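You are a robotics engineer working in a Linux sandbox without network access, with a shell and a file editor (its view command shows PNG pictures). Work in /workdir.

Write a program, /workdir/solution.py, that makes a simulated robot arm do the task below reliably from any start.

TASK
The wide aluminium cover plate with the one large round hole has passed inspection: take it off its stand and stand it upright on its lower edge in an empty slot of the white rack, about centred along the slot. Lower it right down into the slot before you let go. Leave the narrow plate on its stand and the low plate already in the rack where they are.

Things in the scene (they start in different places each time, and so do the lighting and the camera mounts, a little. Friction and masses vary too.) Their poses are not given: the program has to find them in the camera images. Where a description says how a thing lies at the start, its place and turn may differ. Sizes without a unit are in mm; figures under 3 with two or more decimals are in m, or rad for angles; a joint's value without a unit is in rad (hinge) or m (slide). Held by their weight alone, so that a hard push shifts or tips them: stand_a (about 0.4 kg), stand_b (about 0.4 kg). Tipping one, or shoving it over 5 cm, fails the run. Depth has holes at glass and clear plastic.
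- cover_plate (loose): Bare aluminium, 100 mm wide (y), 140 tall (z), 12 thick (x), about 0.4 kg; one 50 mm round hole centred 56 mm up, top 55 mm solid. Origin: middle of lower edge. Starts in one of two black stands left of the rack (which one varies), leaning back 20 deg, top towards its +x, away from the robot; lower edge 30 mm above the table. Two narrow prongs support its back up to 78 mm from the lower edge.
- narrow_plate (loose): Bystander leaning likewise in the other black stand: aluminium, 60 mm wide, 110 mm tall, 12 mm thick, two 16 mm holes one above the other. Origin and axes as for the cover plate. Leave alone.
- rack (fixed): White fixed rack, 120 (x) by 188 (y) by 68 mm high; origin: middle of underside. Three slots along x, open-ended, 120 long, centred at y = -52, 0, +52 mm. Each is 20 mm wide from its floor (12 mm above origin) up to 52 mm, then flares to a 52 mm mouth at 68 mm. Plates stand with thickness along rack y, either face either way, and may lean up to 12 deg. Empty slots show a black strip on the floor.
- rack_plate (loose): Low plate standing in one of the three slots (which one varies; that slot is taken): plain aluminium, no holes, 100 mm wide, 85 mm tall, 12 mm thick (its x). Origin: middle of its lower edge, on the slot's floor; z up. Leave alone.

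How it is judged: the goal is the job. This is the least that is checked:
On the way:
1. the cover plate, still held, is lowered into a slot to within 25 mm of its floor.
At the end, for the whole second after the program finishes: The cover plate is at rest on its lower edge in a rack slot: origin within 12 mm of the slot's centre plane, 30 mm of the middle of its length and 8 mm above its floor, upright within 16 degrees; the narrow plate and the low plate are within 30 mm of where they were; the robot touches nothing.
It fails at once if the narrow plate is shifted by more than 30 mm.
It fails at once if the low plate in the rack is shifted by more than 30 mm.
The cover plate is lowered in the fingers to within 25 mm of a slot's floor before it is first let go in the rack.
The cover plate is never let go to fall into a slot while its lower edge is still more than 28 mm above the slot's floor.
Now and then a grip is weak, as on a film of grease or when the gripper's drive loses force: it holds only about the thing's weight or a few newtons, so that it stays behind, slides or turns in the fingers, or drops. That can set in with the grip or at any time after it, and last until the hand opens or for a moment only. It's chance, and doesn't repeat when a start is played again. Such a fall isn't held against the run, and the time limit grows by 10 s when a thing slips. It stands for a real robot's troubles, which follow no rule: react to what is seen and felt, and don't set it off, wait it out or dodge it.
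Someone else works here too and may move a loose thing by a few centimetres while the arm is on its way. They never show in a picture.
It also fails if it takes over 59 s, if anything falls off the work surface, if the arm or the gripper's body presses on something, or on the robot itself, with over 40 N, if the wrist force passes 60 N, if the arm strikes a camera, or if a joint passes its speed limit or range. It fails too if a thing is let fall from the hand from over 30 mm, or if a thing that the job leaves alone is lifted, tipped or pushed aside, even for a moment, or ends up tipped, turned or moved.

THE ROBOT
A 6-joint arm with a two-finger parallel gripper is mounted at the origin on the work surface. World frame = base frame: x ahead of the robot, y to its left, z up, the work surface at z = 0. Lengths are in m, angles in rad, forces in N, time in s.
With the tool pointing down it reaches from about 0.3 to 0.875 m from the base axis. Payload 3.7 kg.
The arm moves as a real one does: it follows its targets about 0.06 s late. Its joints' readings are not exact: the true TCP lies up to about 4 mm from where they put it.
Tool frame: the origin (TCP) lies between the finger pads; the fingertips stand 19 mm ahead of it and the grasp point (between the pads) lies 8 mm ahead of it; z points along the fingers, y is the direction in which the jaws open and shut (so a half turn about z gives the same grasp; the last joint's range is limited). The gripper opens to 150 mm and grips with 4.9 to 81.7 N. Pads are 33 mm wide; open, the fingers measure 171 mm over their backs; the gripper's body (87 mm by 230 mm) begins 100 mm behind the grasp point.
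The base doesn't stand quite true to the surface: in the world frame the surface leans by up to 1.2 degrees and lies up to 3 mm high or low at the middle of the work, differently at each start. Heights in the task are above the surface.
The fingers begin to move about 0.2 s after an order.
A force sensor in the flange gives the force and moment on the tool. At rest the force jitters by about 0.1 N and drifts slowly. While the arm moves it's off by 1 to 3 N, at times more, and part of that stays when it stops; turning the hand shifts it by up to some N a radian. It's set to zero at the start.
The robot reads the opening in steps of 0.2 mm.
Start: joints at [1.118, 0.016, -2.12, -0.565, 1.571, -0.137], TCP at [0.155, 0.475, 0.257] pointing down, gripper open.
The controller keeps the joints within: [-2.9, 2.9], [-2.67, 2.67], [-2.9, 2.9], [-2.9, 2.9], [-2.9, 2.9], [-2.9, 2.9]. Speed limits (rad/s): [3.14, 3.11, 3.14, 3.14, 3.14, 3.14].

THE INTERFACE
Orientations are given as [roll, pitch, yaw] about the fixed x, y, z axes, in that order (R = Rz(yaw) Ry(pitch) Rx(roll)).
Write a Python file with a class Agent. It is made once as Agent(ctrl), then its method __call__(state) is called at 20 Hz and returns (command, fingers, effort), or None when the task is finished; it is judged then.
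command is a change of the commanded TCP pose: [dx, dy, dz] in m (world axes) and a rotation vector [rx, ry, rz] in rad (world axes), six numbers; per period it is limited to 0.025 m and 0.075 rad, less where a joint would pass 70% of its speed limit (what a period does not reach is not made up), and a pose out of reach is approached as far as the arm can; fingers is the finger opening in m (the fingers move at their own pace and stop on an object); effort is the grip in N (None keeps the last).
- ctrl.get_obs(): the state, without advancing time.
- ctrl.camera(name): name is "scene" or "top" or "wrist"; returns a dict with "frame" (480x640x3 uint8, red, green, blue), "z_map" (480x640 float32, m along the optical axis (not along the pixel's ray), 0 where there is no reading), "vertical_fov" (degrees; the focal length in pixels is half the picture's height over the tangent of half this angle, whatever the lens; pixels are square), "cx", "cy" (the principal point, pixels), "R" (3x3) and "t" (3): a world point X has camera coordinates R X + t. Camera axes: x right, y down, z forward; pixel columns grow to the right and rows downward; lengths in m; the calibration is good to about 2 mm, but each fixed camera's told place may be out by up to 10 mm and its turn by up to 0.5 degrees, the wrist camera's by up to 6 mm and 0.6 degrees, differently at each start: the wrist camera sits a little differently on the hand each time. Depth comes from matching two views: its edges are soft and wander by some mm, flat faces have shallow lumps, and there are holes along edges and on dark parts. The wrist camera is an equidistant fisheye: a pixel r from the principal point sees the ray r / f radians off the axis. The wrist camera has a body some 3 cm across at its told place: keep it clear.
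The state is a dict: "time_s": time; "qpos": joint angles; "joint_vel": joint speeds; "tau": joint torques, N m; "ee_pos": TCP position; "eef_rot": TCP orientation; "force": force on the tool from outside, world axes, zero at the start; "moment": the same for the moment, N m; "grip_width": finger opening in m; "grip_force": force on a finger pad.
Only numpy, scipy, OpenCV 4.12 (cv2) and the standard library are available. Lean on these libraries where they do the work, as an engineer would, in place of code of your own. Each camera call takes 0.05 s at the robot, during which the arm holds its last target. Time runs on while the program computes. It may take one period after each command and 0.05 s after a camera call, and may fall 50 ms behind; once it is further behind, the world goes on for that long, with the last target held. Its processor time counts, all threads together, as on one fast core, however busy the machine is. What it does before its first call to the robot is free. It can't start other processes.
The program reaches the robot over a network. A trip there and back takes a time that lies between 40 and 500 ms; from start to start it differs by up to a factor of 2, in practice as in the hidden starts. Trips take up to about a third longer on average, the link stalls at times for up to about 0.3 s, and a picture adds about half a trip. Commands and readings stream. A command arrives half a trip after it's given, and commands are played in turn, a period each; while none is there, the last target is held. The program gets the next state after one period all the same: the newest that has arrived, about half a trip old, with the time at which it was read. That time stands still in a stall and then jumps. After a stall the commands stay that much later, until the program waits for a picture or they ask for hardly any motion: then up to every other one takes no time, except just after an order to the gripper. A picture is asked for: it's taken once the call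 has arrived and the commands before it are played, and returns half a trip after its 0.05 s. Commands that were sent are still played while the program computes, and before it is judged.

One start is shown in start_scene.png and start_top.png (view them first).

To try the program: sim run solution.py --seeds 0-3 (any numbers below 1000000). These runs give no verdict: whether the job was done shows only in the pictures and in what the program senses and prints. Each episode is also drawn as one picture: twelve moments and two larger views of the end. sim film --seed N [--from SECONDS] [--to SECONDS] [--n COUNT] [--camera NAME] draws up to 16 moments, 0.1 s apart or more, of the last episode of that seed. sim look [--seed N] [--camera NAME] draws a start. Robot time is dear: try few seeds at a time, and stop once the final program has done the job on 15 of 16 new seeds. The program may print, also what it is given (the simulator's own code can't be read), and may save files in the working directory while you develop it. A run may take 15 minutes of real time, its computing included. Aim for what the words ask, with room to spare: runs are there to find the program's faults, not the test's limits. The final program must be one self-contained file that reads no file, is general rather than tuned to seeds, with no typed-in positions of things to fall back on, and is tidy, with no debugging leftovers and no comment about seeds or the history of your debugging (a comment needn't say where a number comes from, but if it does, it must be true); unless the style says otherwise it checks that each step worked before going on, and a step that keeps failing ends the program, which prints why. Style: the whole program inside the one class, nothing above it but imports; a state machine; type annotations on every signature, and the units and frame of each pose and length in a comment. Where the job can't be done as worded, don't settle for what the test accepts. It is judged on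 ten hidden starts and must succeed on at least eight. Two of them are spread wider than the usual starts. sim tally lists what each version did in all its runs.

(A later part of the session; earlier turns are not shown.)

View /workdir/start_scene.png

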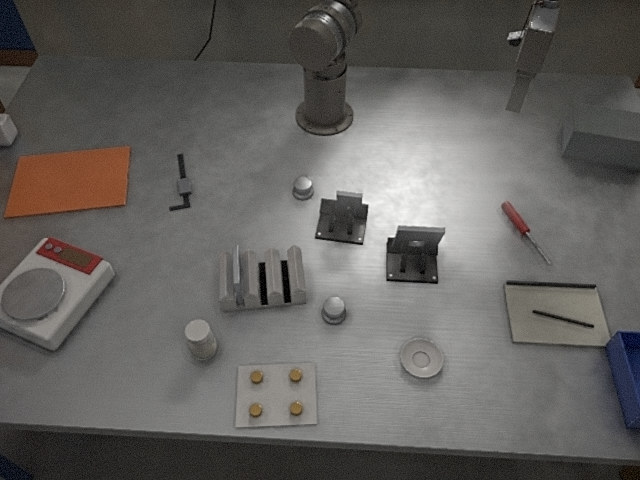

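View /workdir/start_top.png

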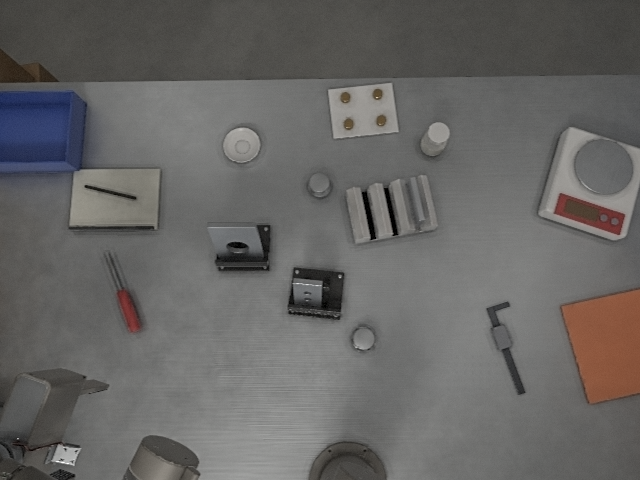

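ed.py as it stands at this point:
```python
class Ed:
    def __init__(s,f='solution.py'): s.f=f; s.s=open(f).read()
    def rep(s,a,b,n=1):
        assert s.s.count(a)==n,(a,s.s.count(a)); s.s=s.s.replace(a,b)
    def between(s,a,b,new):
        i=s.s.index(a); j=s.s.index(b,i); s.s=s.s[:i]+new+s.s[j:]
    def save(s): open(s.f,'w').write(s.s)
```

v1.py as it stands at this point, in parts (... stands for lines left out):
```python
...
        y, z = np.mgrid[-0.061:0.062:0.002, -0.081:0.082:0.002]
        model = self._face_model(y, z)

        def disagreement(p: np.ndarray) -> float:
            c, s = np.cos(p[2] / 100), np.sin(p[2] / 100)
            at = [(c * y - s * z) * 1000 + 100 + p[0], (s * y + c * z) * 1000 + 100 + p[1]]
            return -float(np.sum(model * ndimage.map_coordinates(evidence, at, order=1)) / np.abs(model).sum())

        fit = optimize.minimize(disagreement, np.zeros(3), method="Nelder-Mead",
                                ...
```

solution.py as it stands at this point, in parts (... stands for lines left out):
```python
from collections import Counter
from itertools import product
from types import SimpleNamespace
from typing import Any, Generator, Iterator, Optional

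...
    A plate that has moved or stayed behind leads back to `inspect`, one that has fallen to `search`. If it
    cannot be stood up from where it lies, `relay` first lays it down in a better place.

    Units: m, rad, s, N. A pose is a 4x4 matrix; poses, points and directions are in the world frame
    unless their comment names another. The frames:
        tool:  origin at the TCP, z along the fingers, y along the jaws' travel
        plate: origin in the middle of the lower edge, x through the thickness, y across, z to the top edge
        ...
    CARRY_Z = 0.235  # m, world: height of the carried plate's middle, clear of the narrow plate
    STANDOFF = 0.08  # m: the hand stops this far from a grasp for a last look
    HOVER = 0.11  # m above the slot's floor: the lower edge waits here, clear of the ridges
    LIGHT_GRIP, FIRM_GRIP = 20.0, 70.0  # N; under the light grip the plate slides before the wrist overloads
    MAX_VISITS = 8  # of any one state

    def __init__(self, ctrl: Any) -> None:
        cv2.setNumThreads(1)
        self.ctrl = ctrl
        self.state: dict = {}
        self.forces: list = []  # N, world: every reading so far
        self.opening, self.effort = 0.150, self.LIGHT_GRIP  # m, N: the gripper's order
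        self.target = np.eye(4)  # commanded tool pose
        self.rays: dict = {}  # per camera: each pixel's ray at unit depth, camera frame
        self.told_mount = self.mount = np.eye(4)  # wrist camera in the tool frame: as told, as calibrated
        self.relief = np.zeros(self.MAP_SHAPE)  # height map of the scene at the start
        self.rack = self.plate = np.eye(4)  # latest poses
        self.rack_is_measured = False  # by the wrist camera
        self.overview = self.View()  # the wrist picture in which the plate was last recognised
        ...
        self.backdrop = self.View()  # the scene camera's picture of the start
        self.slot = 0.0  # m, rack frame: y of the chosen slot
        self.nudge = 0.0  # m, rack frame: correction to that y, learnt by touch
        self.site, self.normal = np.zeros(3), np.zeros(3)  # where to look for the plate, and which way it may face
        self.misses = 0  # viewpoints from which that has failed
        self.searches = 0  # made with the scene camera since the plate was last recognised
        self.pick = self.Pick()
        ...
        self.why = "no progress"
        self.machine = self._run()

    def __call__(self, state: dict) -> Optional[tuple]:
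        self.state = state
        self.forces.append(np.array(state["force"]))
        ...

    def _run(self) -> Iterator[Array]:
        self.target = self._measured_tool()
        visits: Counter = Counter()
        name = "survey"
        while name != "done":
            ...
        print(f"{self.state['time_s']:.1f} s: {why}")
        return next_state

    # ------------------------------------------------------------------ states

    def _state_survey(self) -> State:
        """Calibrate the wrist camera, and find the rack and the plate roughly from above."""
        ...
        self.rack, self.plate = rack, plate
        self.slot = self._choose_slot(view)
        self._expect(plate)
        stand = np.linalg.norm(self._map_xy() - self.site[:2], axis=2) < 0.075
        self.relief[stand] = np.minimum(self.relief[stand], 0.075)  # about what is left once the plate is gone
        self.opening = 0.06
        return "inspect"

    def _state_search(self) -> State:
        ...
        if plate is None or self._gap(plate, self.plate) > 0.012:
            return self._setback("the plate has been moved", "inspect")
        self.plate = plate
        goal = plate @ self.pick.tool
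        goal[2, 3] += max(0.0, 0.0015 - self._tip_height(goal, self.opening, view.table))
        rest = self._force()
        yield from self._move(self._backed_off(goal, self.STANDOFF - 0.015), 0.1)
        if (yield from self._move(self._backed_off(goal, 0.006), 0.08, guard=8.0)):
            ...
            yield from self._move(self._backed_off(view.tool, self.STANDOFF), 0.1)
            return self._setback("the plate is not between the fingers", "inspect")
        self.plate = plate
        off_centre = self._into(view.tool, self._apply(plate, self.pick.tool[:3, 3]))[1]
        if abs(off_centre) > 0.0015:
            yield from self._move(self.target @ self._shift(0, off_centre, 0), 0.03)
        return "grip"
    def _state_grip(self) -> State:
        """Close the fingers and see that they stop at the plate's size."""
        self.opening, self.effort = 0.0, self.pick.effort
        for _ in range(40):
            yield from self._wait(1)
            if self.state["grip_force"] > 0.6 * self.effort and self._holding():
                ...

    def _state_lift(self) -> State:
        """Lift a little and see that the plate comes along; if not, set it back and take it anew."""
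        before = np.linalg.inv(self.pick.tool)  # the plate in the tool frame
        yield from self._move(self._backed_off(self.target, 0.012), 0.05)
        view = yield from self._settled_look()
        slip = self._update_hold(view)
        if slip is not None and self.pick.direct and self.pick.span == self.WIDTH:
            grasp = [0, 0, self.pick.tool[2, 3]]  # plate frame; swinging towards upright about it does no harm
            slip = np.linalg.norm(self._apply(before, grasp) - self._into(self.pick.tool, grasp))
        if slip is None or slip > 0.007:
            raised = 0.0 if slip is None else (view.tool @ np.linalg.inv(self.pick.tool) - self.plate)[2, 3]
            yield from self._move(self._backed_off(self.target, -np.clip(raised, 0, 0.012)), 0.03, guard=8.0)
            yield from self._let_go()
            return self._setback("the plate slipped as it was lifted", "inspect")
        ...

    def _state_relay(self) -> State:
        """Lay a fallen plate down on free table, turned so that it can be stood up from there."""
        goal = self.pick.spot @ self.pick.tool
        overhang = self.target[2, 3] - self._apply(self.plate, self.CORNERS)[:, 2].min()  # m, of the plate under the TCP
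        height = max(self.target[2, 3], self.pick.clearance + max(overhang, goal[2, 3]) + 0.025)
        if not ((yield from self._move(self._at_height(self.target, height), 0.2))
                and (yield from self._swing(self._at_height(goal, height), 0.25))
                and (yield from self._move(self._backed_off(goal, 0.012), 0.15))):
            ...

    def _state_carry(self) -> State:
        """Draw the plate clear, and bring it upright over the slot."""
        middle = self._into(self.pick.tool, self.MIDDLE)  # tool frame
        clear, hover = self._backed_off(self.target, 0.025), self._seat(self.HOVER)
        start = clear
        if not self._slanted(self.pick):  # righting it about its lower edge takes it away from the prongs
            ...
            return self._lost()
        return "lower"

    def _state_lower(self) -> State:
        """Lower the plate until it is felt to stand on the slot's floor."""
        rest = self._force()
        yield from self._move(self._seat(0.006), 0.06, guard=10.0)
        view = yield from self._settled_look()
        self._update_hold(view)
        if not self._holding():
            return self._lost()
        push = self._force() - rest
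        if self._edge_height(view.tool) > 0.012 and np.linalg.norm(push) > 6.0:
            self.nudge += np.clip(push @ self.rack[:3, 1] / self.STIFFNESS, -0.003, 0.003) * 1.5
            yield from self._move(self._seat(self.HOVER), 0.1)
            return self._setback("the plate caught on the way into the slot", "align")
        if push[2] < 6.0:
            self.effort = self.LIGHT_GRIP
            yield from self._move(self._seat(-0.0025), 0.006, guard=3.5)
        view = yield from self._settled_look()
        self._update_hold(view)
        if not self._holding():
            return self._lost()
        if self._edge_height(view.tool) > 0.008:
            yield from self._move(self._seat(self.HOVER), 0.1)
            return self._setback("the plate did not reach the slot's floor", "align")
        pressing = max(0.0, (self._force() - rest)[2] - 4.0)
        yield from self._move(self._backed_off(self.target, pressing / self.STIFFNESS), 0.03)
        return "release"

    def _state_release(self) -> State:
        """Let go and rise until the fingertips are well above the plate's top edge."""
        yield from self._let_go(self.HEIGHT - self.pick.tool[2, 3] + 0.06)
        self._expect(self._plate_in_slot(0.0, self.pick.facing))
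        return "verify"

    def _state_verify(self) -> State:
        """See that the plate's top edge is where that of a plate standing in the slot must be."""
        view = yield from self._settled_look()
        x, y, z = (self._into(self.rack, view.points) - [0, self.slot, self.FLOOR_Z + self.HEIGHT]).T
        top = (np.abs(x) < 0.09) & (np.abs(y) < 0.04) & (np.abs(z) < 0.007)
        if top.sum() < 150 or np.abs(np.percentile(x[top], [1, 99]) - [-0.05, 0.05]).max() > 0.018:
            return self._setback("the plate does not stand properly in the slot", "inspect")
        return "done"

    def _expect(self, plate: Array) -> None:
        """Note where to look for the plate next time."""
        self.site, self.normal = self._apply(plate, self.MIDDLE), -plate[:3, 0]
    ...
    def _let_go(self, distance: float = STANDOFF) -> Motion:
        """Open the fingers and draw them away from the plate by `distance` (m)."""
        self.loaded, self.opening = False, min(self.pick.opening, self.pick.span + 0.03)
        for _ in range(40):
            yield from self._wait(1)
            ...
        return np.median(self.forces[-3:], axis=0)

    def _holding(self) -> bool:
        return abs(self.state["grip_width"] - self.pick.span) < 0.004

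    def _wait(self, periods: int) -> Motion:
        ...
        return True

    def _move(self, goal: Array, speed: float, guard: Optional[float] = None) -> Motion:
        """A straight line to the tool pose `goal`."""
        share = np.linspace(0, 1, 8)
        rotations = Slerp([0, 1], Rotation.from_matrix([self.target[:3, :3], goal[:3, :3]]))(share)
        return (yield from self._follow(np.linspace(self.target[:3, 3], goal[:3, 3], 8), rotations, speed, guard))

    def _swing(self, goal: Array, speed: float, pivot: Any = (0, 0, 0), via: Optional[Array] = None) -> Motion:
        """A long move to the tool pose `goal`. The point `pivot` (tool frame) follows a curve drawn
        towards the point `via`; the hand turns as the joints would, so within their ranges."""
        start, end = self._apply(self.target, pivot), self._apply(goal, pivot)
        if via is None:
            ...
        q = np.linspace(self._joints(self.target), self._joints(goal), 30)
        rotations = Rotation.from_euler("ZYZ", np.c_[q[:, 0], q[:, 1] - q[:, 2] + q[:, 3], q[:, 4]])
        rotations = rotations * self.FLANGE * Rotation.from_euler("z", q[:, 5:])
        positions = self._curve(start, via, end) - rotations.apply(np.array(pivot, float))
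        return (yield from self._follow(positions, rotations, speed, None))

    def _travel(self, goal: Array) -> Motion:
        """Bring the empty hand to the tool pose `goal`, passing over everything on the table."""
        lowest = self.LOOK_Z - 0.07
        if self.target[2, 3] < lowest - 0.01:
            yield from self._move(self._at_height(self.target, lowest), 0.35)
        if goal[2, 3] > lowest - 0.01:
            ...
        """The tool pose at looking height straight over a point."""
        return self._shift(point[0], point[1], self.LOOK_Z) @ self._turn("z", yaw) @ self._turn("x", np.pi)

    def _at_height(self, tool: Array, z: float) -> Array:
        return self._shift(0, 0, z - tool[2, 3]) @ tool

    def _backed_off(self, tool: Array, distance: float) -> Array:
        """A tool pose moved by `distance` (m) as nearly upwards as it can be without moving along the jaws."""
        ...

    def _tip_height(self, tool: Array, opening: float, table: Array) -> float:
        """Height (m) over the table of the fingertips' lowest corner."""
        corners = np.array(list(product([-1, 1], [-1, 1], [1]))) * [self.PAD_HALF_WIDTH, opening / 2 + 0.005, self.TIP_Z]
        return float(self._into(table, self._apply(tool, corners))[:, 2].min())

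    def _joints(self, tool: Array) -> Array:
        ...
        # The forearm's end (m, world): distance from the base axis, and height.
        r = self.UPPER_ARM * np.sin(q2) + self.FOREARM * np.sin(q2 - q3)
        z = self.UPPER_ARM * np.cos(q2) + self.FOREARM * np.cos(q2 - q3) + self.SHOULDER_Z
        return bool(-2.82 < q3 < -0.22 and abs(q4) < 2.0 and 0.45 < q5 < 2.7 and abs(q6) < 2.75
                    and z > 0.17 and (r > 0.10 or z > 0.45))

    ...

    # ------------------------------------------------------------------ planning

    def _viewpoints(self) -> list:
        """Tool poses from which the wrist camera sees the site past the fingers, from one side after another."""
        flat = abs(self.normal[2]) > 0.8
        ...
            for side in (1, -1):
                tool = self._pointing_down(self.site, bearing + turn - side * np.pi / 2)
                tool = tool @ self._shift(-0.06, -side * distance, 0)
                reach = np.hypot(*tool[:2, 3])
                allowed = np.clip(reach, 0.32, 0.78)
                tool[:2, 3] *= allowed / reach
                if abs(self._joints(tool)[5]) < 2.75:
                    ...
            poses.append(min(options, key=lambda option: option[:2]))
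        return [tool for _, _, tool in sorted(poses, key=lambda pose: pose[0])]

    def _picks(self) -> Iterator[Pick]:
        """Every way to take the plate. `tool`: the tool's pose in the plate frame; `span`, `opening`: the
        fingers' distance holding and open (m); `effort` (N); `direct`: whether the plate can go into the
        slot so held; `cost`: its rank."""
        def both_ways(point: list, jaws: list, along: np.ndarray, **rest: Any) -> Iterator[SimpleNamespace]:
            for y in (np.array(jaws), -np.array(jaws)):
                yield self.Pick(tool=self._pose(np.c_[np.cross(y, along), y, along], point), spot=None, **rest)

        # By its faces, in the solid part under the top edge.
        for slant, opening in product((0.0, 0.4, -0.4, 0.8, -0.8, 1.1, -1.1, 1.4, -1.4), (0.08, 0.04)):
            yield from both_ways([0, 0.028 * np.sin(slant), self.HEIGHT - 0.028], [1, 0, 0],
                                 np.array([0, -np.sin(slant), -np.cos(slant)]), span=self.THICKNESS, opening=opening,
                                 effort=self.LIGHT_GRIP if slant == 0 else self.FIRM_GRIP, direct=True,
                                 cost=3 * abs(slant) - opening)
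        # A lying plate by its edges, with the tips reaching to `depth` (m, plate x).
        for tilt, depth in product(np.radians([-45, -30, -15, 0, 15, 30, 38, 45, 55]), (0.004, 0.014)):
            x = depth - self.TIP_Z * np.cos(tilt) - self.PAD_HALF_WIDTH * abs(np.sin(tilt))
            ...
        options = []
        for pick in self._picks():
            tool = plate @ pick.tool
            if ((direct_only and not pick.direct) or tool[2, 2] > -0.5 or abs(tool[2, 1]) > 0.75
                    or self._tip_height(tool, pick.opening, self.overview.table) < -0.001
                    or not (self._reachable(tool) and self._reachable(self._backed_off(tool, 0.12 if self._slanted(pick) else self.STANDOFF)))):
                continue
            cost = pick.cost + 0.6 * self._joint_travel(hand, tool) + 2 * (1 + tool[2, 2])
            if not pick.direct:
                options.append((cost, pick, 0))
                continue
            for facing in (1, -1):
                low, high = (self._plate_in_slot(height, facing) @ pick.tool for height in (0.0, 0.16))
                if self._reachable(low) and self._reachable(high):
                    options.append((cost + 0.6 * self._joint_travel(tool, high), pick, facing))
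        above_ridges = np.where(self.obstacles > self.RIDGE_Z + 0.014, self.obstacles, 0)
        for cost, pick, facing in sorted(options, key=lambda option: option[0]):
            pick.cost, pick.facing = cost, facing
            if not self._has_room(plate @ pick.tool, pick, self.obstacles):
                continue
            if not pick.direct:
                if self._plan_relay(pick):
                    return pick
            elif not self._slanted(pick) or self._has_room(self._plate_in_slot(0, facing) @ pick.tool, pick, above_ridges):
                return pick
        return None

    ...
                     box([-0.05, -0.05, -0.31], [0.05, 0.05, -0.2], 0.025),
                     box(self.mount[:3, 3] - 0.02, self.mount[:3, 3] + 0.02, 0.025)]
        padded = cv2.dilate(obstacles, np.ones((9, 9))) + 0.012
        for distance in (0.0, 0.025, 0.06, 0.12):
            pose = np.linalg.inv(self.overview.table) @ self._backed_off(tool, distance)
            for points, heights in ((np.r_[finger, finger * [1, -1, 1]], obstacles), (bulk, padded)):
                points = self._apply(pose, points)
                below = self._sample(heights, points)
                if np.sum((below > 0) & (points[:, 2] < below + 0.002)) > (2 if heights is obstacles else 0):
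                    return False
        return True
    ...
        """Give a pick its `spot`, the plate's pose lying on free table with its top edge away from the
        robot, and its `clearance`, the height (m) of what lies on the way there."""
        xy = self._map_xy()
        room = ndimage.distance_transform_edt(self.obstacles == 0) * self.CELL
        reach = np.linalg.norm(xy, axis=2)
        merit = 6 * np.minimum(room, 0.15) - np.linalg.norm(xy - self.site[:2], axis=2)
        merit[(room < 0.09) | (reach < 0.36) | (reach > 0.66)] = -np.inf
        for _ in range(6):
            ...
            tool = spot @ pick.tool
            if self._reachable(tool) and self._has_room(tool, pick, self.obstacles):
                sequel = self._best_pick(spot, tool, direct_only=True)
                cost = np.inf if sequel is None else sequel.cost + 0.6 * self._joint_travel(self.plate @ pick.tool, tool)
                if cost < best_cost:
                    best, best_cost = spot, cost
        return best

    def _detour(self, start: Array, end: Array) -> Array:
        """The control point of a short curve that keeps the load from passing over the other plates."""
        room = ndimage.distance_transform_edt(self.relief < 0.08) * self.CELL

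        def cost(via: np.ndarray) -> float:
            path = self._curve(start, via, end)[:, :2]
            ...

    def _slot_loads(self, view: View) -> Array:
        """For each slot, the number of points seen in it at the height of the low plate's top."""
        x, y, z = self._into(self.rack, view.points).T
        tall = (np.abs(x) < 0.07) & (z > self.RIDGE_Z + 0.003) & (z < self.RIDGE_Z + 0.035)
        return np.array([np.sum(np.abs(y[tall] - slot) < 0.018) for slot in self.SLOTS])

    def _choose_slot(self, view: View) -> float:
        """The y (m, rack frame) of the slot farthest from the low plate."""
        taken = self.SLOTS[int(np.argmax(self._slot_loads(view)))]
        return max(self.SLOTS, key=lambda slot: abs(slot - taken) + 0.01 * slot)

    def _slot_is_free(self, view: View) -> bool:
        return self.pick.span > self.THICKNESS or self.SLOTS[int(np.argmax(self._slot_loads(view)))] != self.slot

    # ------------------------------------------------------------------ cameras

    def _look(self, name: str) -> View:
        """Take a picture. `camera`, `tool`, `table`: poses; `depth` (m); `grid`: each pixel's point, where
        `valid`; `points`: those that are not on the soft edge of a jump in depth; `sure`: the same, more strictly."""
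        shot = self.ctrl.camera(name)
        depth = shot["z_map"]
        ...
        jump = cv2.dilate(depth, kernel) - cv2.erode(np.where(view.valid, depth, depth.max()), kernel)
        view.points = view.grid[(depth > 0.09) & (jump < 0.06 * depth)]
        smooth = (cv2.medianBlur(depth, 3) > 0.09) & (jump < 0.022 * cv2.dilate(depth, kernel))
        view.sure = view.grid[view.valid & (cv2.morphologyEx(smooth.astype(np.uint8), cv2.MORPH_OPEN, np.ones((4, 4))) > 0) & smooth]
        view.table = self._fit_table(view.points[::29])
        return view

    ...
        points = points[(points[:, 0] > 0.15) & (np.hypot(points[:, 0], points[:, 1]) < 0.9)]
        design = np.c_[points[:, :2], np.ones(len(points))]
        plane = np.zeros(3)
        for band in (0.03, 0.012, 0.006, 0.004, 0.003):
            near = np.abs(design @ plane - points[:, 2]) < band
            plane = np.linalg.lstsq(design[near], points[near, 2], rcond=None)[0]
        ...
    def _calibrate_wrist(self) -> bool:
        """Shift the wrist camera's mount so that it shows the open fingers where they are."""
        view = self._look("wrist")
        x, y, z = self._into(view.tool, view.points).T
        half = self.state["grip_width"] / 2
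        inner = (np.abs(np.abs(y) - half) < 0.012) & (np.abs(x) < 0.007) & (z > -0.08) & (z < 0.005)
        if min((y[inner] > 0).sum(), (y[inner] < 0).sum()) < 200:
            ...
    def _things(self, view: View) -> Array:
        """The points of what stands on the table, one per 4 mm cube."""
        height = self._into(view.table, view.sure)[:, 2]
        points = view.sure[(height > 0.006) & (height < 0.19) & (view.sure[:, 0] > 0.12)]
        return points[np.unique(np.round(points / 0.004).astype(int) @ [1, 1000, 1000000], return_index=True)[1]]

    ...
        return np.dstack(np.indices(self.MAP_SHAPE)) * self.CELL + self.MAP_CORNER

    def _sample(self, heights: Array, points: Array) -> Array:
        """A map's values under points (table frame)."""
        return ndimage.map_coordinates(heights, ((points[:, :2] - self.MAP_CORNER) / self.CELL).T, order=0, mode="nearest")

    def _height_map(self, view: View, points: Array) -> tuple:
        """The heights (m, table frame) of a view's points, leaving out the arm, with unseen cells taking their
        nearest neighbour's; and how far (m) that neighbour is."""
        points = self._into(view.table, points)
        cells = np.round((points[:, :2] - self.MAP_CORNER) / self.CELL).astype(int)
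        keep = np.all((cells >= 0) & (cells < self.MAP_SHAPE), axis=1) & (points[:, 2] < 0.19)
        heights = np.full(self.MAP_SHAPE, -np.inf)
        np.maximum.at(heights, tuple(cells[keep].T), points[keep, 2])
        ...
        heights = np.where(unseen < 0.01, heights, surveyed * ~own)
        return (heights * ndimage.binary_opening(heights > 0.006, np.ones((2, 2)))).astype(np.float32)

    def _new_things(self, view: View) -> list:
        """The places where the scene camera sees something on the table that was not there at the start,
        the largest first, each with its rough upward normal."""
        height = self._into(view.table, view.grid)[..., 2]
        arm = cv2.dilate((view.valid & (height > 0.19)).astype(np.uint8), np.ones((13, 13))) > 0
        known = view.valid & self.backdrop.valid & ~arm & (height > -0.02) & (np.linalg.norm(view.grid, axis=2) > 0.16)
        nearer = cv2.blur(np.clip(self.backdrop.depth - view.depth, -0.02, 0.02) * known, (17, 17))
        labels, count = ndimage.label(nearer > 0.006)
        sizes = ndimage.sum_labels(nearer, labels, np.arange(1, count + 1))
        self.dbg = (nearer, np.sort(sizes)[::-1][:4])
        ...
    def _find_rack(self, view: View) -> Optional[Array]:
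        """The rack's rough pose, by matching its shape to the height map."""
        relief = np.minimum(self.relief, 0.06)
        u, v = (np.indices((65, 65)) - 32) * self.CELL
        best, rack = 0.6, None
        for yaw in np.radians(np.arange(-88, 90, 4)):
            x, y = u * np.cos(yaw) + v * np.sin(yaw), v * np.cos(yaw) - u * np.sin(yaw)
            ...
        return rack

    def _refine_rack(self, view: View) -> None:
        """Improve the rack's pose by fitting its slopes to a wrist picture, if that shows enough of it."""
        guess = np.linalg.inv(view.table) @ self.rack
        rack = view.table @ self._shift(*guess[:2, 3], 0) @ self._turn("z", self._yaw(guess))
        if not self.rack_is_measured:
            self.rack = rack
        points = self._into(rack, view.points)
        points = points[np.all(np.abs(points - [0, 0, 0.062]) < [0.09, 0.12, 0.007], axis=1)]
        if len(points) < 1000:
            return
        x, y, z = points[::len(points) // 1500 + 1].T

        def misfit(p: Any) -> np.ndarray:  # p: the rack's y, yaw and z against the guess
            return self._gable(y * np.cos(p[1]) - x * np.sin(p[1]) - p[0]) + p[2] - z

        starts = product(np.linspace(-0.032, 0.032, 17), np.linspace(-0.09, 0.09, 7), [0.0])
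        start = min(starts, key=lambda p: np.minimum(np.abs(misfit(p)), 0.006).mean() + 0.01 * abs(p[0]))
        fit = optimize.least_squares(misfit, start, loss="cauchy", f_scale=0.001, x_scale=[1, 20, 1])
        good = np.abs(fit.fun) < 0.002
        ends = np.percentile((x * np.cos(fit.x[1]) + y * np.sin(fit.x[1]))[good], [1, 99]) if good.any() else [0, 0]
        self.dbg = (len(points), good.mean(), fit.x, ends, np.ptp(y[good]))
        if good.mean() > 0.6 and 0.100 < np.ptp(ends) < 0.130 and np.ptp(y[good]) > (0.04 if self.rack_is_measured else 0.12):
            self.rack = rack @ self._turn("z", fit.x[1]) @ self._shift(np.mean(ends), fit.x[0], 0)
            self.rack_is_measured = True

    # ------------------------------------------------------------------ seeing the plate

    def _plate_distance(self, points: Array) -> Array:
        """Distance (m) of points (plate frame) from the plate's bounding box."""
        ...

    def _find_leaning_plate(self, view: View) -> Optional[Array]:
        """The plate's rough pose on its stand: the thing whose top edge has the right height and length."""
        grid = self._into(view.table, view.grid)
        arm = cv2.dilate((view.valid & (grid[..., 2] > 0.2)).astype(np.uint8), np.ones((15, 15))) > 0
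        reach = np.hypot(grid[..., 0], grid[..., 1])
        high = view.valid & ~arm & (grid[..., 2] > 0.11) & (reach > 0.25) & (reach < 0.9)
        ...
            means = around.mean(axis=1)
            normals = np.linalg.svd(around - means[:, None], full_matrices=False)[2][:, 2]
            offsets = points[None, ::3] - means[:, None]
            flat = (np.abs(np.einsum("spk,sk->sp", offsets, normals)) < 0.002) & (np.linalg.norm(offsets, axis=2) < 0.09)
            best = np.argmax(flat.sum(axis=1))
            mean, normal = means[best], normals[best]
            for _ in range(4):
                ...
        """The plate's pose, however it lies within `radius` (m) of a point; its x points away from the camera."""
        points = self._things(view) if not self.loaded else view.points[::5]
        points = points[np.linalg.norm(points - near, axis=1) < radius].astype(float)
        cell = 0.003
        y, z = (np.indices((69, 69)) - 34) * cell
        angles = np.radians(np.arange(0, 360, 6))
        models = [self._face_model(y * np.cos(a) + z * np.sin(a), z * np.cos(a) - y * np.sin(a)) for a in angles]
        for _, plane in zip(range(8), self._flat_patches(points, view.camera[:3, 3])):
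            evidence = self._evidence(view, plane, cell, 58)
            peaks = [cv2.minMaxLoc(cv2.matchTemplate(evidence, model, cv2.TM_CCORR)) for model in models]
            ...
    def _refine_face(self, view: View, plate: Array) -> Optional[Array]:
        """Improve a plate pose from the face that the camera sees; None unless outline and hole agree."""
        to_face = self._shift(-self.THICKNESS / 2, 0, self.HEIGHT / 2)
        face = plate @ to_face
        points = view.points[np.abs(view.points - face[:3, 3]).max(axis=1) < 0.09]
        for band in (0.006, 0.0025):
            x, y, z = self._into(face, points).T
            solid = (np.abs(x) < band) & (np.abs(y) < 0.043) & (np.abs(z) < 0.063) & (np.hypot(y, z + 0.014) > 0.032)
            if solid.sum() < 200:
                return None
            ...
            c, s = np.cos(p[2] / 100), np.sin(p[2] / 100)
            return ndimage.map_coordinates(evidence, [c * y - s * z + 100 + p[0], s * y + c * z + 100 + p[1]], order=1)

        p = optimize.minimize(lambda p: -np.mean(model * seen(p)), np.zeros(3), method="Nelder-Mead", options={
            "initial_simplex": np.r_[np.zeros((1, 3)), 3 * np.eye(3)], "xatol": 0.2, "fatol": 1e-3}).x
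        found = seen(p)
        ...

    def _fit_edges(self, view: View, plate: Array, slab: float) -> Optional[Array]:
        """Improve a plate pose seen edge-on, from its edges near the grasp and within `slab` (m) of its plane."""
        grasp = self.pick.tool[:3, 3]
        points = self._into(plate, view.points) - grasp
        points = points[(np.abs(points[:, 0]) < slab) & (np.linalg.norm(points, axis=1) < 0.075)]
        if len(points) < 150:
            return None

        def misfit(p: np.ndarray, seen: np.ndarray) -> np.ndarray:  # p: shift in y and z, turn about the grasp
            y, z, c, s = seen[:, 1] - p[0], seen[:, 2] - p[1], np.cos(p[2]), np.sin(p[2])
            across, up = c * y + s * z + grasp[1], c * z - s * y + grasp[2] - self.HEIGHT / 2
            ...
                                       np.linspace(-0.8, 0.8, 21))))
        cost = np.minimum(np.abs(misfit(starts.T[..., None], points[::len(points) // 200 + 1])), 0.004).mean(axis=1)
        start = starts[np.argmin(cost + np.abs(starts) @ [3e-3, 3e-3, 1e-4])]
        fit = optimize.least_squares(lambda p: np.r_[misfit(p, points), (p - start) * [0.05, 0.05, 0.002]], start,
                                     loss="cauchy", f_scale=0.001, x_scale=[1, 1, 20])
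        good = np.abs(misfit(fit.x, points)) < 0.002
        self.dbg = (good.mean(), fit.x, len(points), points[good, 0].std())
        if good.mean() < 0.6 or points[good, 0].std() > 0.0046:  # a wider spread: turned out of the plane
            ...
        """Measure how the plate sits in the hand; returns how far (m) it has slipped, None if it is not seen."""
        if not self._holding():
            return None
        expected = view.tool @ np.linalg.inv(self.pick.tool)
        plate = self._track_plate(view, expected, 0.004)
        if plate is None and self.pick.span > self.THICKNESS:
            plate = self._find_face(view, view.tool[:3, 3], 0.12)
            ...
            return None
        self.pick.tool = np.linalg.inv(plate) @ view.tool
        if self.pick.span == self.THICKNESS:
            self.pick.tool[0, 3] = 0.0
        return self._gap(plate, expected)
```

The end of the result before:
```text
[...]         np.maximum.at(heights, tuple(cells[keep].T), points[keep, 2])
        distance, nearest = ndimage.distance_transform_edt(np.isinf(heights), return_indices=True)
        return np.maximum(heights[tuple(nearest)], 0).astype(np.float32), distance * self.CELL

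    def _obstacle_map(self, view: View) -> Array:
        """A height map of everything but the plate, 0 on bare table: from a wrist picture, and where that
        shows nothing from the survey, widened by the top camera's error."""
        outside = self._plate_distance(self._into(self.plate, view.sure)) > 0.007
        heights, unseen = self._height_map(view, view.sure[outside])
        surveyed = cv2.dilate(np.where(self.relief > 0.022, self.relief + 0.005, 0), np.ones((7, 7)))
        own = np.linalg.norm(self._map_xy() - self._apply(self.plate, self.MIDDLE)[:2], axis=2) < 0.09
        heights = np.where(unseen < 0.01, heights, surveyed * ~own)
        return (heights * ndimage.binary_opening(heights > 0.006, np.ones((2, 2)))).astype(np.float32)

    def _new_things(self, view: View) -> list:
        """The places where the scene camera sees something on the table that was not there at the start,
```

```bash
cd /workdir; cp solution.py v2_dbg.py; python3 - <<'E'
from ed import *
import re
e=Ed(); rep=e.rep; between=e.between
e.s=re.sub(r" *self\.dbg = .*\n","",e.s)
rep("from itertools import product\n","from itertools import islice, product\nfrom operator import itemgetter\n")
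rep("for _, plane in zip(range(8), self._flat_patches(points, view.camera[:3, 3])):","for plane in islice(self._flat_patches(points, view.camera[:3, 3]), 8):")
rep('''Units: m, rad, s, N. A pose is a 4x4 matrix; poses, points and directions are in the world frame
    unless their comment names another. The frames:''','''Units: every length is in m, angle in rad, speed in m/s and force in N, unless its comment says otherwise.
    A pose is a 4x4 matrix; poses, points and directions are in the world frame unless their comment names
    another. The other frames:''')
rep("20.0, 70.0  # N; under the light grip the plate slides before the wrist overloads","15.0, 70.0  # N; the light grip lets the plate give way if it is pushed hard")
rep("    MAX_VISITS =","    TALLEST = 0.19  # m, table frame: anything higher is the robot\n    LAST_JOINT = 2.75  # rad: the part of the last joint's range that is used\n    MAX_VISITS =")
rep("abs(q6) < 2.75","abs(q6) < self.LAST_JOINT")
rep("(height < 0.19)","(height < self.TALLEST)"); rep("(points[:, 2] < 0.19)","(points[:, 2] < self.TALLEST)"); rep("(height > 0.19)","(height > self.TALLEST)")
rep("self.state: dict = {}","self.state: dict[str, Any] = {}"); rep("self.forces: list = []","self.forces: list[np.ndarray] = []"); rep("self.rays: dict = {}","self.rays: dict[str, np.ndarray] = {}")
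rep("# commanded tool pose","# commanded tool pose (m, world)"); rep("# latest poses","# latest poses (m, world)")
rep("# wrist camera in the tool frame: as told, as calibrated","# wrist camera's pose (m, tool frame): as told, as calibrated")
rep("self.site, self.normal = np.zeros(3), np.zeros(3)  # where to look for the plate, and which way it may face","self.site = np.zeros(3)  # m, world: where to look for the plate\n        self.normal = np.zeros(3)  # unit vector, world: which way it may face there")
rep("self.misses = 0  # viewpoints from which that has failed","self.misses = 0  # viewpoints tried since a pick was last planned")
rep("state: dict) -> Optional[tuple]:","state: dict[str, Any]) -> Optional[tuple[Array, float, float]]:")
rep("visits: Counter =","visits: Counter[str] =")
rep("        stand = np.linalg.norm(self._map_xy() - self.site[:2], axis=2) < 0.075\n        self.relief[stand] = np.minimum(self.relief[stand], 0.075)  # about what is left once the plate is gone\n        self.opening = 0.06\n",
    "        stand = np.linalg.norm(self._map_xy() - self.site[:2], axis=2) < 0.075  # m\n        self.relief[stand] = np.minimum(self.relief[stand], 0.075)  # m: roughly, without the plate on it\n        self.opening = 0.06  # m\n")
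rep('''        goal = plate @ self.pick.tool
        goal[2, 3] += max(0.0, 0.0015 - self._tip_height(goal, self.opening, view.table))
''','''        goal = plate @ self.pick.tool  # tool pose (m, world), with the fingertips kept 1.5 mm off the table
        goal[2, 3] += max(0.0, 0.0015 - self._tip_height(goal, self.opening, view.table))
''')
rep("self.pick.tool[:3, 3]))[1]\n","self.pick.tool[:3, 3]))[1]  # m, tool y\n")
rep("range(40):","range(60):  # periods",2)
rep("# the plate in the tool frame","# the plate's pose (m, tool frame)")
rep("# plate frame; swinging","# m, plate frame; swinging")
rep("            raised = 0.0 if slip is None else (view.tool @ np.linalg.inv(self.pick.tool) - self.plate)[2, 3]\n","            raised = 0.0 if slip is None else (view.tool @ np.linalg.inv(self.pick.tool) - self.plate)[2, 3]  # m\n")
rep('''        goal = self.pick.spot @ self.pick.tool
        overhang = self.target[2, 3] - self._apply(self.plate, self.CORNERS)[:, 2].min()  # m, of the plate under the TCP
        height = max(self.target[2, 3], self.pick.clearance + max(overhang, goal[2, 3]) + 0.025)
''','''        goal = self.pick.spot @ self.pick.tool  # tool pose (m, world)
        overhang = self.target[2, 3] - self._apply(self.plate, self.CORNERS)[:, 2].min()  # m, under the TCP
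        height = max(self.target[2, 3], self.pick.clearance + max(overhang, goal[2, 3]) + 0.025)  # m, world
''')
rep("self.MIDDLE)  # tool frame\n","self.MIDDLE)  # m, tool frame\n        # Tool poses (m, world): out of the stand, at either end of the swing, and over the slot.\n")
between("    def _state_lower","    def _state_release",'''    def _state_lower(self) -> State:
        """Lower the plate into the slot, the last few millimetres slowly, until it stands on the floor."""
        rest = self._force()
        yield from self._move(self._seat(0.006), 0.06, guard=10.0)
        view = yield from self._settled_look()
        self._update_hold(view)
        if not self._holding():
            return self._lost()
        push = self._force() - rest  # N, world
        if self._edge_height(view.tool) > 0.012:
            if np.linalg.norm(push) < 6.0:
                return self._setback("the plate stopped short of the slot's floor", "lower")
            self.nudge += np.clip(push @ self.rack[:3, 1] / self.STIFFNESS, -0.003, 0.003) * 1.5
            yield from self._move(self._seat(self.HOVER), 0.1)
            return self._setback("the plate caught on the way into the slot", "align")
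        if push[2] < 6.0:
            self.effort = self.LIGHT_GRIP
            yield from self._move(self._seat(-0.0025), 0.006, guard=3.5)
        view = yield from self._settled_look()
        self._update_hold(view)
        if not self._holding():
            return self._lost()
        support = (self._force() - rest)[2]  # N, world z: about 4 when the floor just carries the plate
        if self._edge_height(view.tool) > (0.008 if support > 3.0 else 0.004):
            yield from self._move(self._seat(self.HOVER), 0.1)
            return self._setback("the plate did not reach the slot's floor", "align")
        yield from self._move(self._backed_off(self.target, max(0.0, support - 4.0) / self.STIFFNESS), 0.03)
        return "release"

''')
between("    def _state_verify","    def _expect",'''    def _state_verify(self) -> State:
        """See that the plate stands in the slot; if that does not show from here, look from straight above."""
        if self._stands_in_slot((yield from self._settled_look())):
            return "done"
        yield from self._travel(self._pointing_down(self.site, self._yaw(self.rack)))
        if self._stands_in_slot((yield from self._settled_look())):
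            return "done"
        return self._setback("the plate does not stand properly in the slot", "inspect")

''')
rep('''        return self.pick.span > self.THICKNESS or self.SLOTS[int(np.argmax(self._slot_loads(view)))] != self.slot
''','''        """False if the low plate shows in the chosen slot. A plate held by its edges would be mistaken for it."""
        loads = self._slot_loads(view)
        return self.pick.span > self.THICKNESS or loads.max() < 600 or self.SLOTS[int(np.argmax(loads))] != self.slot

    def _stands_in_slot(self, view: View) -> bool:
        """Whether the plate's top edge is where that of a plate standing centred in the slot must be."""
        x, y, z = (self._into(self.rack, view.points) - [0, self.slot, self.FLOOR_Z + self.HEIGHT]).T  # m, rack axes
        top = (np.abs(x) < 0.09) & (np.abs(y) < 0.04) & (np.abs(z) < 0.007)
        ends = [-self.WIDTH / 2, self.WIDTH / 2]
        return bool(top.sum() > 150 and np.abs(np.percentile(x[top], [1, 99]) - ends).max() < 0.018)
''')
rep('''        return max(self.SLOTS, key=lambda slot: abs(slot - taken) + 0.01 * slot)''','''        return self.SLOTS[0] if taken > 0 else self.SLOTS[2]''')
rep('"""The y (m, rack frame) of the slot farthest','"""The y (m, rack frame) of a slot farthest')
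rep('''        return abs(self.state["grip_width"] - self.pick.span) < 0.004''','''        return abs(self.state["grip_width"] - self.pick.span) < 0.004  # m''')
rep('"""A straight line to the tool pose `goal`."""','"""A straight line to the tool pose `goal` (m, world), as for _follow."""')
rep("pivot: Any = (0, 0, 0)","pivot: Any = (0.0, 0.0, 0.0)"); rep("rotations.apply(np.array(pivot, float))","rotations.apply(np.array(pivot))")
rep('''The point `pivot` (tool frame) follows a curve drawn
        towards the point `via`; the hand''','''The point `pivot` (m, tool frame) follows a curve drawn
        towards the point `via` (m, world); the hand''')
rep("lowest = self.LOOK_Z - 0.07\n","lowest = self.LOOK_Z - 0.07  # m, world: TCP height\n")
rep('''    def _at_height(self, tool: Array, z: float) -> Array:
''','''    def _at_height(self, tool: Array, z: float) -> Array:
        """A tool pose moved up or down to the height `z` (m, world)."""
''')
rep('''        corners = np.array(list(product([-1, 1], [-1, 1], [1]))) * [self.PAD_HALF_WIDTH, opening / 2 + 0.005, self.TIP_Z]
''','''        corner = [self.PAD_HALF_WIDTH, opening / 2 + 0.005, self.TIP_Z]  # m, tool frame
        corners = np.array(list(product([-1, 1], [-1, 1], [1]))) * corner
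''')
rep("def _viewpoints(self) -> list:","def _viewpoints(self) -> list[Array]:")
between("                reach = np.hypot(*tool[:2, 3])\n                allowed","    def _picks",'''                reach = np.hypot(*tool[:2, 3])  # m from the base axis
                allowed = np.clip(reach, 0.32, 0.78)
                tool[:2, 3] *= allowed / reach
                spoilt = abs(allowed - reach) > distance * 0.6 + 0.04
                if abs(self._joints(tool)[5]) < self.LAST_JOINT:
                    options.append((spoilt, self._joint_travel(self.target, tool), tool))
            poses.append(min(options, key=itemgetter(0, 1)))
        return [tool for _, _, tool in sorted(poses, key=itemgetter(0))]

''')
rep("def both_ways(point: list, jaws: list, along: np.ndarray, **rest: Any) -> Iterator[SimpleNamespace]:\n","def both_ways(point: list, jaws: list, along: np.ndarray, **rest: Any) -> Iterator[SimpleNamespace]:\n            # The TCP (m) and the tool's y and z axes, all in the plate frame.\n")
rep("# By its faces, in the solid part under the top edge.","# By its faces, in the solid part under the top edge, slanting (rad) in its plane.")
rep("# A lying plate by its edges, with the tips reaching to `depth` (m, plate x).","# By its edges near its centre of mass, leaning by `tilt` (rad), the tips reaching to `depth` (m, plate x).")
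between("            if ((direct_only and not pick.direct)","            cost = pick.cost + 0.6",'''            above = self._backed_off(tool, 0.12 if self._slanted(pick) else self.STANDOFF)
            if ((direct_only and not pick.direct) or tool[2, 2] > -0.5 or abs(tool[2, 1]) > 0.75
                    or self._tip_height(tool, pick.opening, self.overview.table) < -0.001
                    or not (self._reachable(tool) and self._reachable(above))):
                continue
''')
rep("key=lambda option: option[0])","key=itemgetter(0))")
rep('''            if not pick.direct:
                if self._plan_relay(pick):
                    return pick
            elif not self._slanted(pick) or self._has_room(self._plate_in_slot(0, facing) @ pick.tool, pick, above_ridges):
                return pick
''','''            if pick.direct:
                seat = self._plate_in_slot(0.0, facing) @ pick.tool
                if not self._slanted(pick) or self._has_room(seat, pick, above_ridges):
                    return pick
            elif self._plan_relay(pick):
                return pick
''')
rep('''        for distance in (0.0, 0.025, 0.06, 0.12):
            pose = np.linalg.inv(self.overview.table) @ self._backed_off(tool, distance)
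            for points, heights in ((np.r_[finger, finger * [1, -1, 1]], obstacles), (bulk, padded)):''','''        for distance in (0.0, 0.025, 0.06, 0.12):  # m
            pose = np.linalg.inv(self.overview.table) @ self._backed_off(tool, distance)  # m, table frame
            for points, heights, strays in ((np.r_[finger, finger * [1, -1, 1]], obstacles, 2), (bulk, padded, 0)):''')
rep("> (2 if heights is obstacles else 0):","> strays:")
rep("(self.obstacles == 0) * self.CELL\n        reach = np.linalg.norm(xy, axis=2)\n","(self.obstacles == 0) * self.CELL  # m to the nearest thing\n        reach = np.linalg.norm(xy, axis=2)  # m from the base axis\n")
rep('''                cost = np.inf if sequel is None else sequel.cost + 0.6 * self._joint_travel(self.plate @ pick.tool, tool)
                if cost < best_cost:
                    best, best_cost = spot, cost
''','''                cost = 0.6 * self._joint_travel(self.plate @ pick.tool, tool)
                if sequel is not None and cost + sequel.cost < best_cost:
                    best, best_cost = spot, cost + sequel.cost
''')
rep('"""The control point of a short curve','"""The control point (m, world) of a short curve')
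rep("(self.relief < 0.08) * self.CELL\n","(self.relief < 0.08) * self.CELL  # m to the nearest tall thing\n")
rep('''        x, y, z = self._into(self.rack, view.points).T
        tall''','''        x, y, z = self._into(self.rack, view.points).T  # m, rack frame
        tall''')
rep('''`camera`, `tool`, `table`: poses; `depth` (m); `grid`: each pixel's point, where
        `valid`; `points`: those that are not on the soft edge of a jump in depth; `sure`: the same, more strictly."""''','''`camera`, `tool`, `table`: poses (m, world); `depth` (m); `grid`: each pixel's
        point (m, world), where `valid`; `points`: those not on the soft edge of a jump in depth; `sure`: the
        same, more strictly."""''')
rep('''        view.sure = view.grid[view.valid & (cv2.morphologyEx(smooth.astype(np.uint8), cv2.MORPH_OPEN, np.ones((4, 4))) > 0) & smooth]
''','''        broad = cv2.morphologyEx(smooth.astype(np.uint8), cv2.MORPH_OPEN, np.ones((4, 4))) > 0
        view.sure = view.grid[view.valid & smooth & broad]
''')
rep("for band in (0.03, 0.012, 0.006, 0.004, 0.003):","for band in (0.03, 0.012, 0.006, 0.004, 0.003):  # m")
rep("x, y, z = self._into(view.tool, view.points).T\n","x, y, z = self._into(view.tool, view.points).T  # m, tool frame\n")
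rep('''        return ndimage.map_coordinates(heights, ((points[:, :2] - self.MAP_CORNER) / self.CELL).T, order=0, mode="nearest")''','''        cells = (points[:, :2] - self.MAP_CORNER) / self.CELL
        return ndimage.map_coordinates(heights, cells.T, order=0, mode="nearest")''')
rep("under points (table frame)","under points (m, table frame)")
rep("points: Array) -> tuple:","points: Array) -> tuple[Array, Array]:")
rep("def _new_things(self, view: View) -> list:","def _new_things(self, view: View) -> list[tuple[Array, Array]]:")
rep('"""The places where the scene camera sees something on the table that was not there at the start,','"""The places (m, world) where the scene camera sees something that was not there at the start,')
rep("* known, (17, 17))\n","* known, (17, 17))  # m\n")
rep("(np.indices((65, 65)) - 32) * self.CELL\n","(np.indices((65, 65)) - 32) * self.CELL  # m from the rack's middle, table axes\n")
between('''        """Improve the rack's pose by fitting''',"    # ------------------------------------------------------------------ seeing the plate",'''        """Improve the rack's pose by fitting its slopes to a wrist picture, if that shows enough of it."""
        guess = np.linalg.inv(view.table) @ self.rack  # m, table frame
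        rack = view.table @ self._shift(*guess[:2, 3], 0) @ self._turn("z", self._yaw(guess))
        if not self.rack_is_measured:
            self.rack = rack  # the table's height is better known to this camera than to the top one
        points = self._into(rack, view.points)  # m, rack frame
        points = points[np.all(np.abs(points - [0, 0, 0.062]) < [0.09, 0.12, 0.007], axis=1)]
        if len(points) < 1000:
            return
        x, y, z = points[::len(points) // 1500 + 1].T

        def misfit(p: np.ndarray) -> np.ndarray:  # p: the rack's y (m), yaw (rad) and z (m) against the guess
            return self._gable(y * np.cos(p[1]) - x * np.sin(p[1]) - p[0]) + p[2] - z

        starts = np.array(list(product(np.linspace(-0.032, 0.032, 17), np.linspace(-0.09, 0.09, 7), [0.0])))
        cost = np.minimum(np.abs(misfit(starts.T[..., None])), 0.006).mean(axis=1) + 0.01 * np.abs(starts[:, 0])
        fit = optimize.least_squares(misfit, starts[np.argmin(cost)], loss="cauchy", f_scale=0.001, x_scale=[1, 20, 1])
        good = np.abs(fit.fun) < 0.002
        if good.mean() < 0.6:
            return
        ends = np.percentile((x * np.cos(fit.x[1]) + y * np.sin(fit.x[1]))[good], [1, 99])  # m, rack x
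        if 0.100 < np.ptp(ends) < 0.130 and np.ptp(y[good]) > (0.04 if self.rack_is_measured else 0.12):
            self.rack = rack @ self._turn("z", fit.x[1]) @ self._shift(ends.mean(), fit.x[0], 0)
            self.rack_is_measured = True

''')
rep("grid = self._into(view.table, view.grid)\n","grid = self._into(view.table, view.grid)  # m, table frame\n")
rep('''            flat = (np.abs(np.einsum("spk,sk->sp", offsets, normals)) < 0.002) & (np.linalg.norm(offsets, axis=2) < 0.09)
''','''            off_plane = np.abs(np.einsum("spk,sk->sp", offsets, normals))  # m
            flat = (off_plane < 0.002) & (np.linalg.norm(offsets, axis=2) < 0.09)
''')
rep("        cell = 0.003\n","        cell = 0.003  # m\n")
rep("        face = plate @ to_face\n","        face = plate @ to_face  # pose (m, world) of the middle of that face\n")
rep("x, y, z = self._into(face, points).T\n","x, y, z = self._into(face, points).T  # m from that middle, plate axes\n")
rep('''        p = optimize.minimize(lambda p: -np.mean(model * seen(p)), np.zeros(3), method="Nelder-Mead", options={''','''        def disagreement(p: np.ndarray) -> float:
            return -float(np.mean(model * seen(p)))

        p = optimize.minimize(disagreement, np.zeros(3), method="Nelder-Mead", options={''')
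rep("        grasp = self.pick.tool[:3, 3]\n        points = self._into(plate, view.points) - grasp\n","        grasp = self.pick.tool[:3, 3]  # m, plate frame\n        points = self._into(plate, view.points) - grasp  # m from the grasp, plate axes\n")
rep("# p: shift in y and z, turn about the grasp","# p: shift in y and z (m), turn (rad)")
rep('''        fit = optimize.least_squares(lambda p: np.r_[misfit(p, points), (p - start) * [0.05, 0.05, 0.002]], start,
                                     loss="cauchy", f_scale=0.001, x_scale=[1, 1, 20])
''','''
        def residuals(p: np.ndarray) -> np.ndarray:  # what the edges leave open stays near the start
            return np.r_[misfit(p, points), (p - start) * [0.05, 0.05, 0.002]]

        fit = optimize.least_squares(residuals, start, loss="cauchy", f_scale=0.001, x_scale=[1, 1, 20])
''')
rep("expected = view.tool @ np.linalg.inv(self.pick.tool)\n","expected = view.tool @ np.linalg.inv(self.pick.tool)  # plate pose (m, world)\n")
rep("self.pick.tool[0, 3] = 0.0\n","self.pick.tool[0, 3] = 0.0  # the pads centre it\n")
rep("A fallen plate" if False else "    # ------------------------------------------------------------------ states\n","    # ------------------------------------------------------------------ states\n")
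e.save()
E
grep -n "lambda\|dbg\|seed" solution.py; awk 'length>120{print FILENAME": "FNR}' solution.py; python3 - <<'E'
import ast
t=ast.parse(open('/workdir/solution.py').read())
print([type(n).__name__ for n in t.body])
for n in ast.walk(t):
    if isinstance(n,ast.FunctionDef):
        if n.returns is None or any(a.annotation is None and a.arg!='self' for a in n.args.args): print('unannotated',n.name)
E
wc -l solution.py; cat solution.py devtail.py mu.py > st.py; sim run st.py --seeds 35 | grep -v drawn; (cat solution.py devtail.py; echo "SALT,LO,HI=3,20,85"; cat droptail.py) > drop.py; sim run drop.py --seeds 37-39
```

```text
['ImportFrom', 'ImportFrom', 'ImportFrom', 'ImportFrom', 'ImportFrom', 'Import', 'Import', 'ImportFrom', 'ImportFrom', 'ClassDef']
1052 solution.py
seed 35: ran (29.08 s, 0.25 s of it while the program computed)
  peaks (forces smoothed over 0.04 s; joint_speed as a share of its limit): {'wrist_N': 29.75, 'joint_speed': 0.54}
  printed:
    [0.0 survey #0] [0.0 inspect #3] [2.8 plan #4] [2.9 approach #4] [6.7 grip #6] [7.6 lift #6] [8.7 carry #7] [13.6 align #7] [14.8 lower #8] [19.4 release #10] press [ 0. -0.  0.  0.  0.  6. 12. 16. 20. 24. 28. 31. 33. 33. 33. 34. 34. 34.]
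    [26.8 verify #10] The cover plate stands in the rack.
    tag 19990
1 run
seed 37: ran (57.26 s, 0.49 s of it while the program computed)
  peaks (forces smoothed over 0.04 s; joint_speed as a share of its limit): {'wrist_N': 18.34, 'joint_speed': 0.54}
  printed:
    [0.0 survey #0] [0.0 inspect #3] [4.5 plan #4] [4.6 approach #4] [9.0 grip #6] [10.0 lift #6] [11.3 carry #7] dropat 76
    [15.9 align #7] 16.9 s: the plate fell out of the hand
    [16.9 search #8] [17.5 inspect #9] [19.8 plan #10] [19.9 gauge #10] [21.5 plan #11] [21.6 approach #11] tag 55473
    [27.1 grip #13] [28.0 lift #13] [29.3 relay #14] [35.5 plan #14] [35.5 approach #14] [40.9 grip #16] [41.8 lift #16] [43.1 carry #17] [46.9 align #17] [48.4 lower #18] [52.9 release #20] [54.4 verify #20] The cover plate stands in the rack.
    tag 55473
seed 38: ran (50.31 s, 0.41 s of it while the program computed)
  peaks (forces smoothed over 0.04 s; joint_speed as a share of its limit): {'wrist_N': 11.18, 'joint_speed': 0.51}
  printed:
    [0.0 survey #0] [0.0 inspect #3] [4.3 plan #4] [4.5 approach #4] [8.4 grip #6] [9.4 lift #6] [10.7 carry #7] dropat 57
    [13.7 align #7] 14.6 s: the plate fell out of the hand
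    [14.6 search #8] [15.1 inspect #9] [17.1 plan #10] [17.1 approach #10] tag 23284
    [21.7 grip #12] [22.4 lift #12] [23.6 relay #13] [28.8 plan #13] [28.9 approach #13] [34.0 grip #15] [34.7 lift #15] [35.9 carry #16] [40.4 align #16] [41.7 lower #17] [46.4 release #19] [47.9 verify #19] The cover plate stands in the rack.
    tag 23284
seed 39: ran (41.49 s, 0.45 s of it while the program computed)
  peaks (forces smoothed over 0.04 s; joint_speed as a share of its limit): {'wrist_N': 13.81, 'joint_speed': 0.38}
  printed:
    [0.0 survey #0] [0.0 inspect #3] [3.5 plan #4] [3.6 approach #4] [7.4 grip #6] [8.4 lift #6] [9.5 carry #7] dropat 48
    12.5 s: the plate fell out of the hand
    [12.5 search #7] [12.9 inspect #8] [14.9 plan #9] [15.0 approach #9] tag 21468
    [19.0 grip #11] [20.0 lift #11] 22.6 s: the plate slipped as it was lifted
    [22.6 inspect #12] [24.0 plan #13] [24.1 approach #13] [28.1 grip #15] [29.1 lift #15] [30.3 carry #16] [32.1 align #16] [33.4 lower #17] [37.8 release #19] [39.1 verify #19] The cover plate stands in the rack.
    tag 21468
seed 37 drawn, picture: /workdir/pics/film_54_37.png
seed 38 drawn, picture: /workdir/pics/film_54_38.png
seed 39 drawn, picture: /workdir/pics/film_54_39.png
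3 run
```

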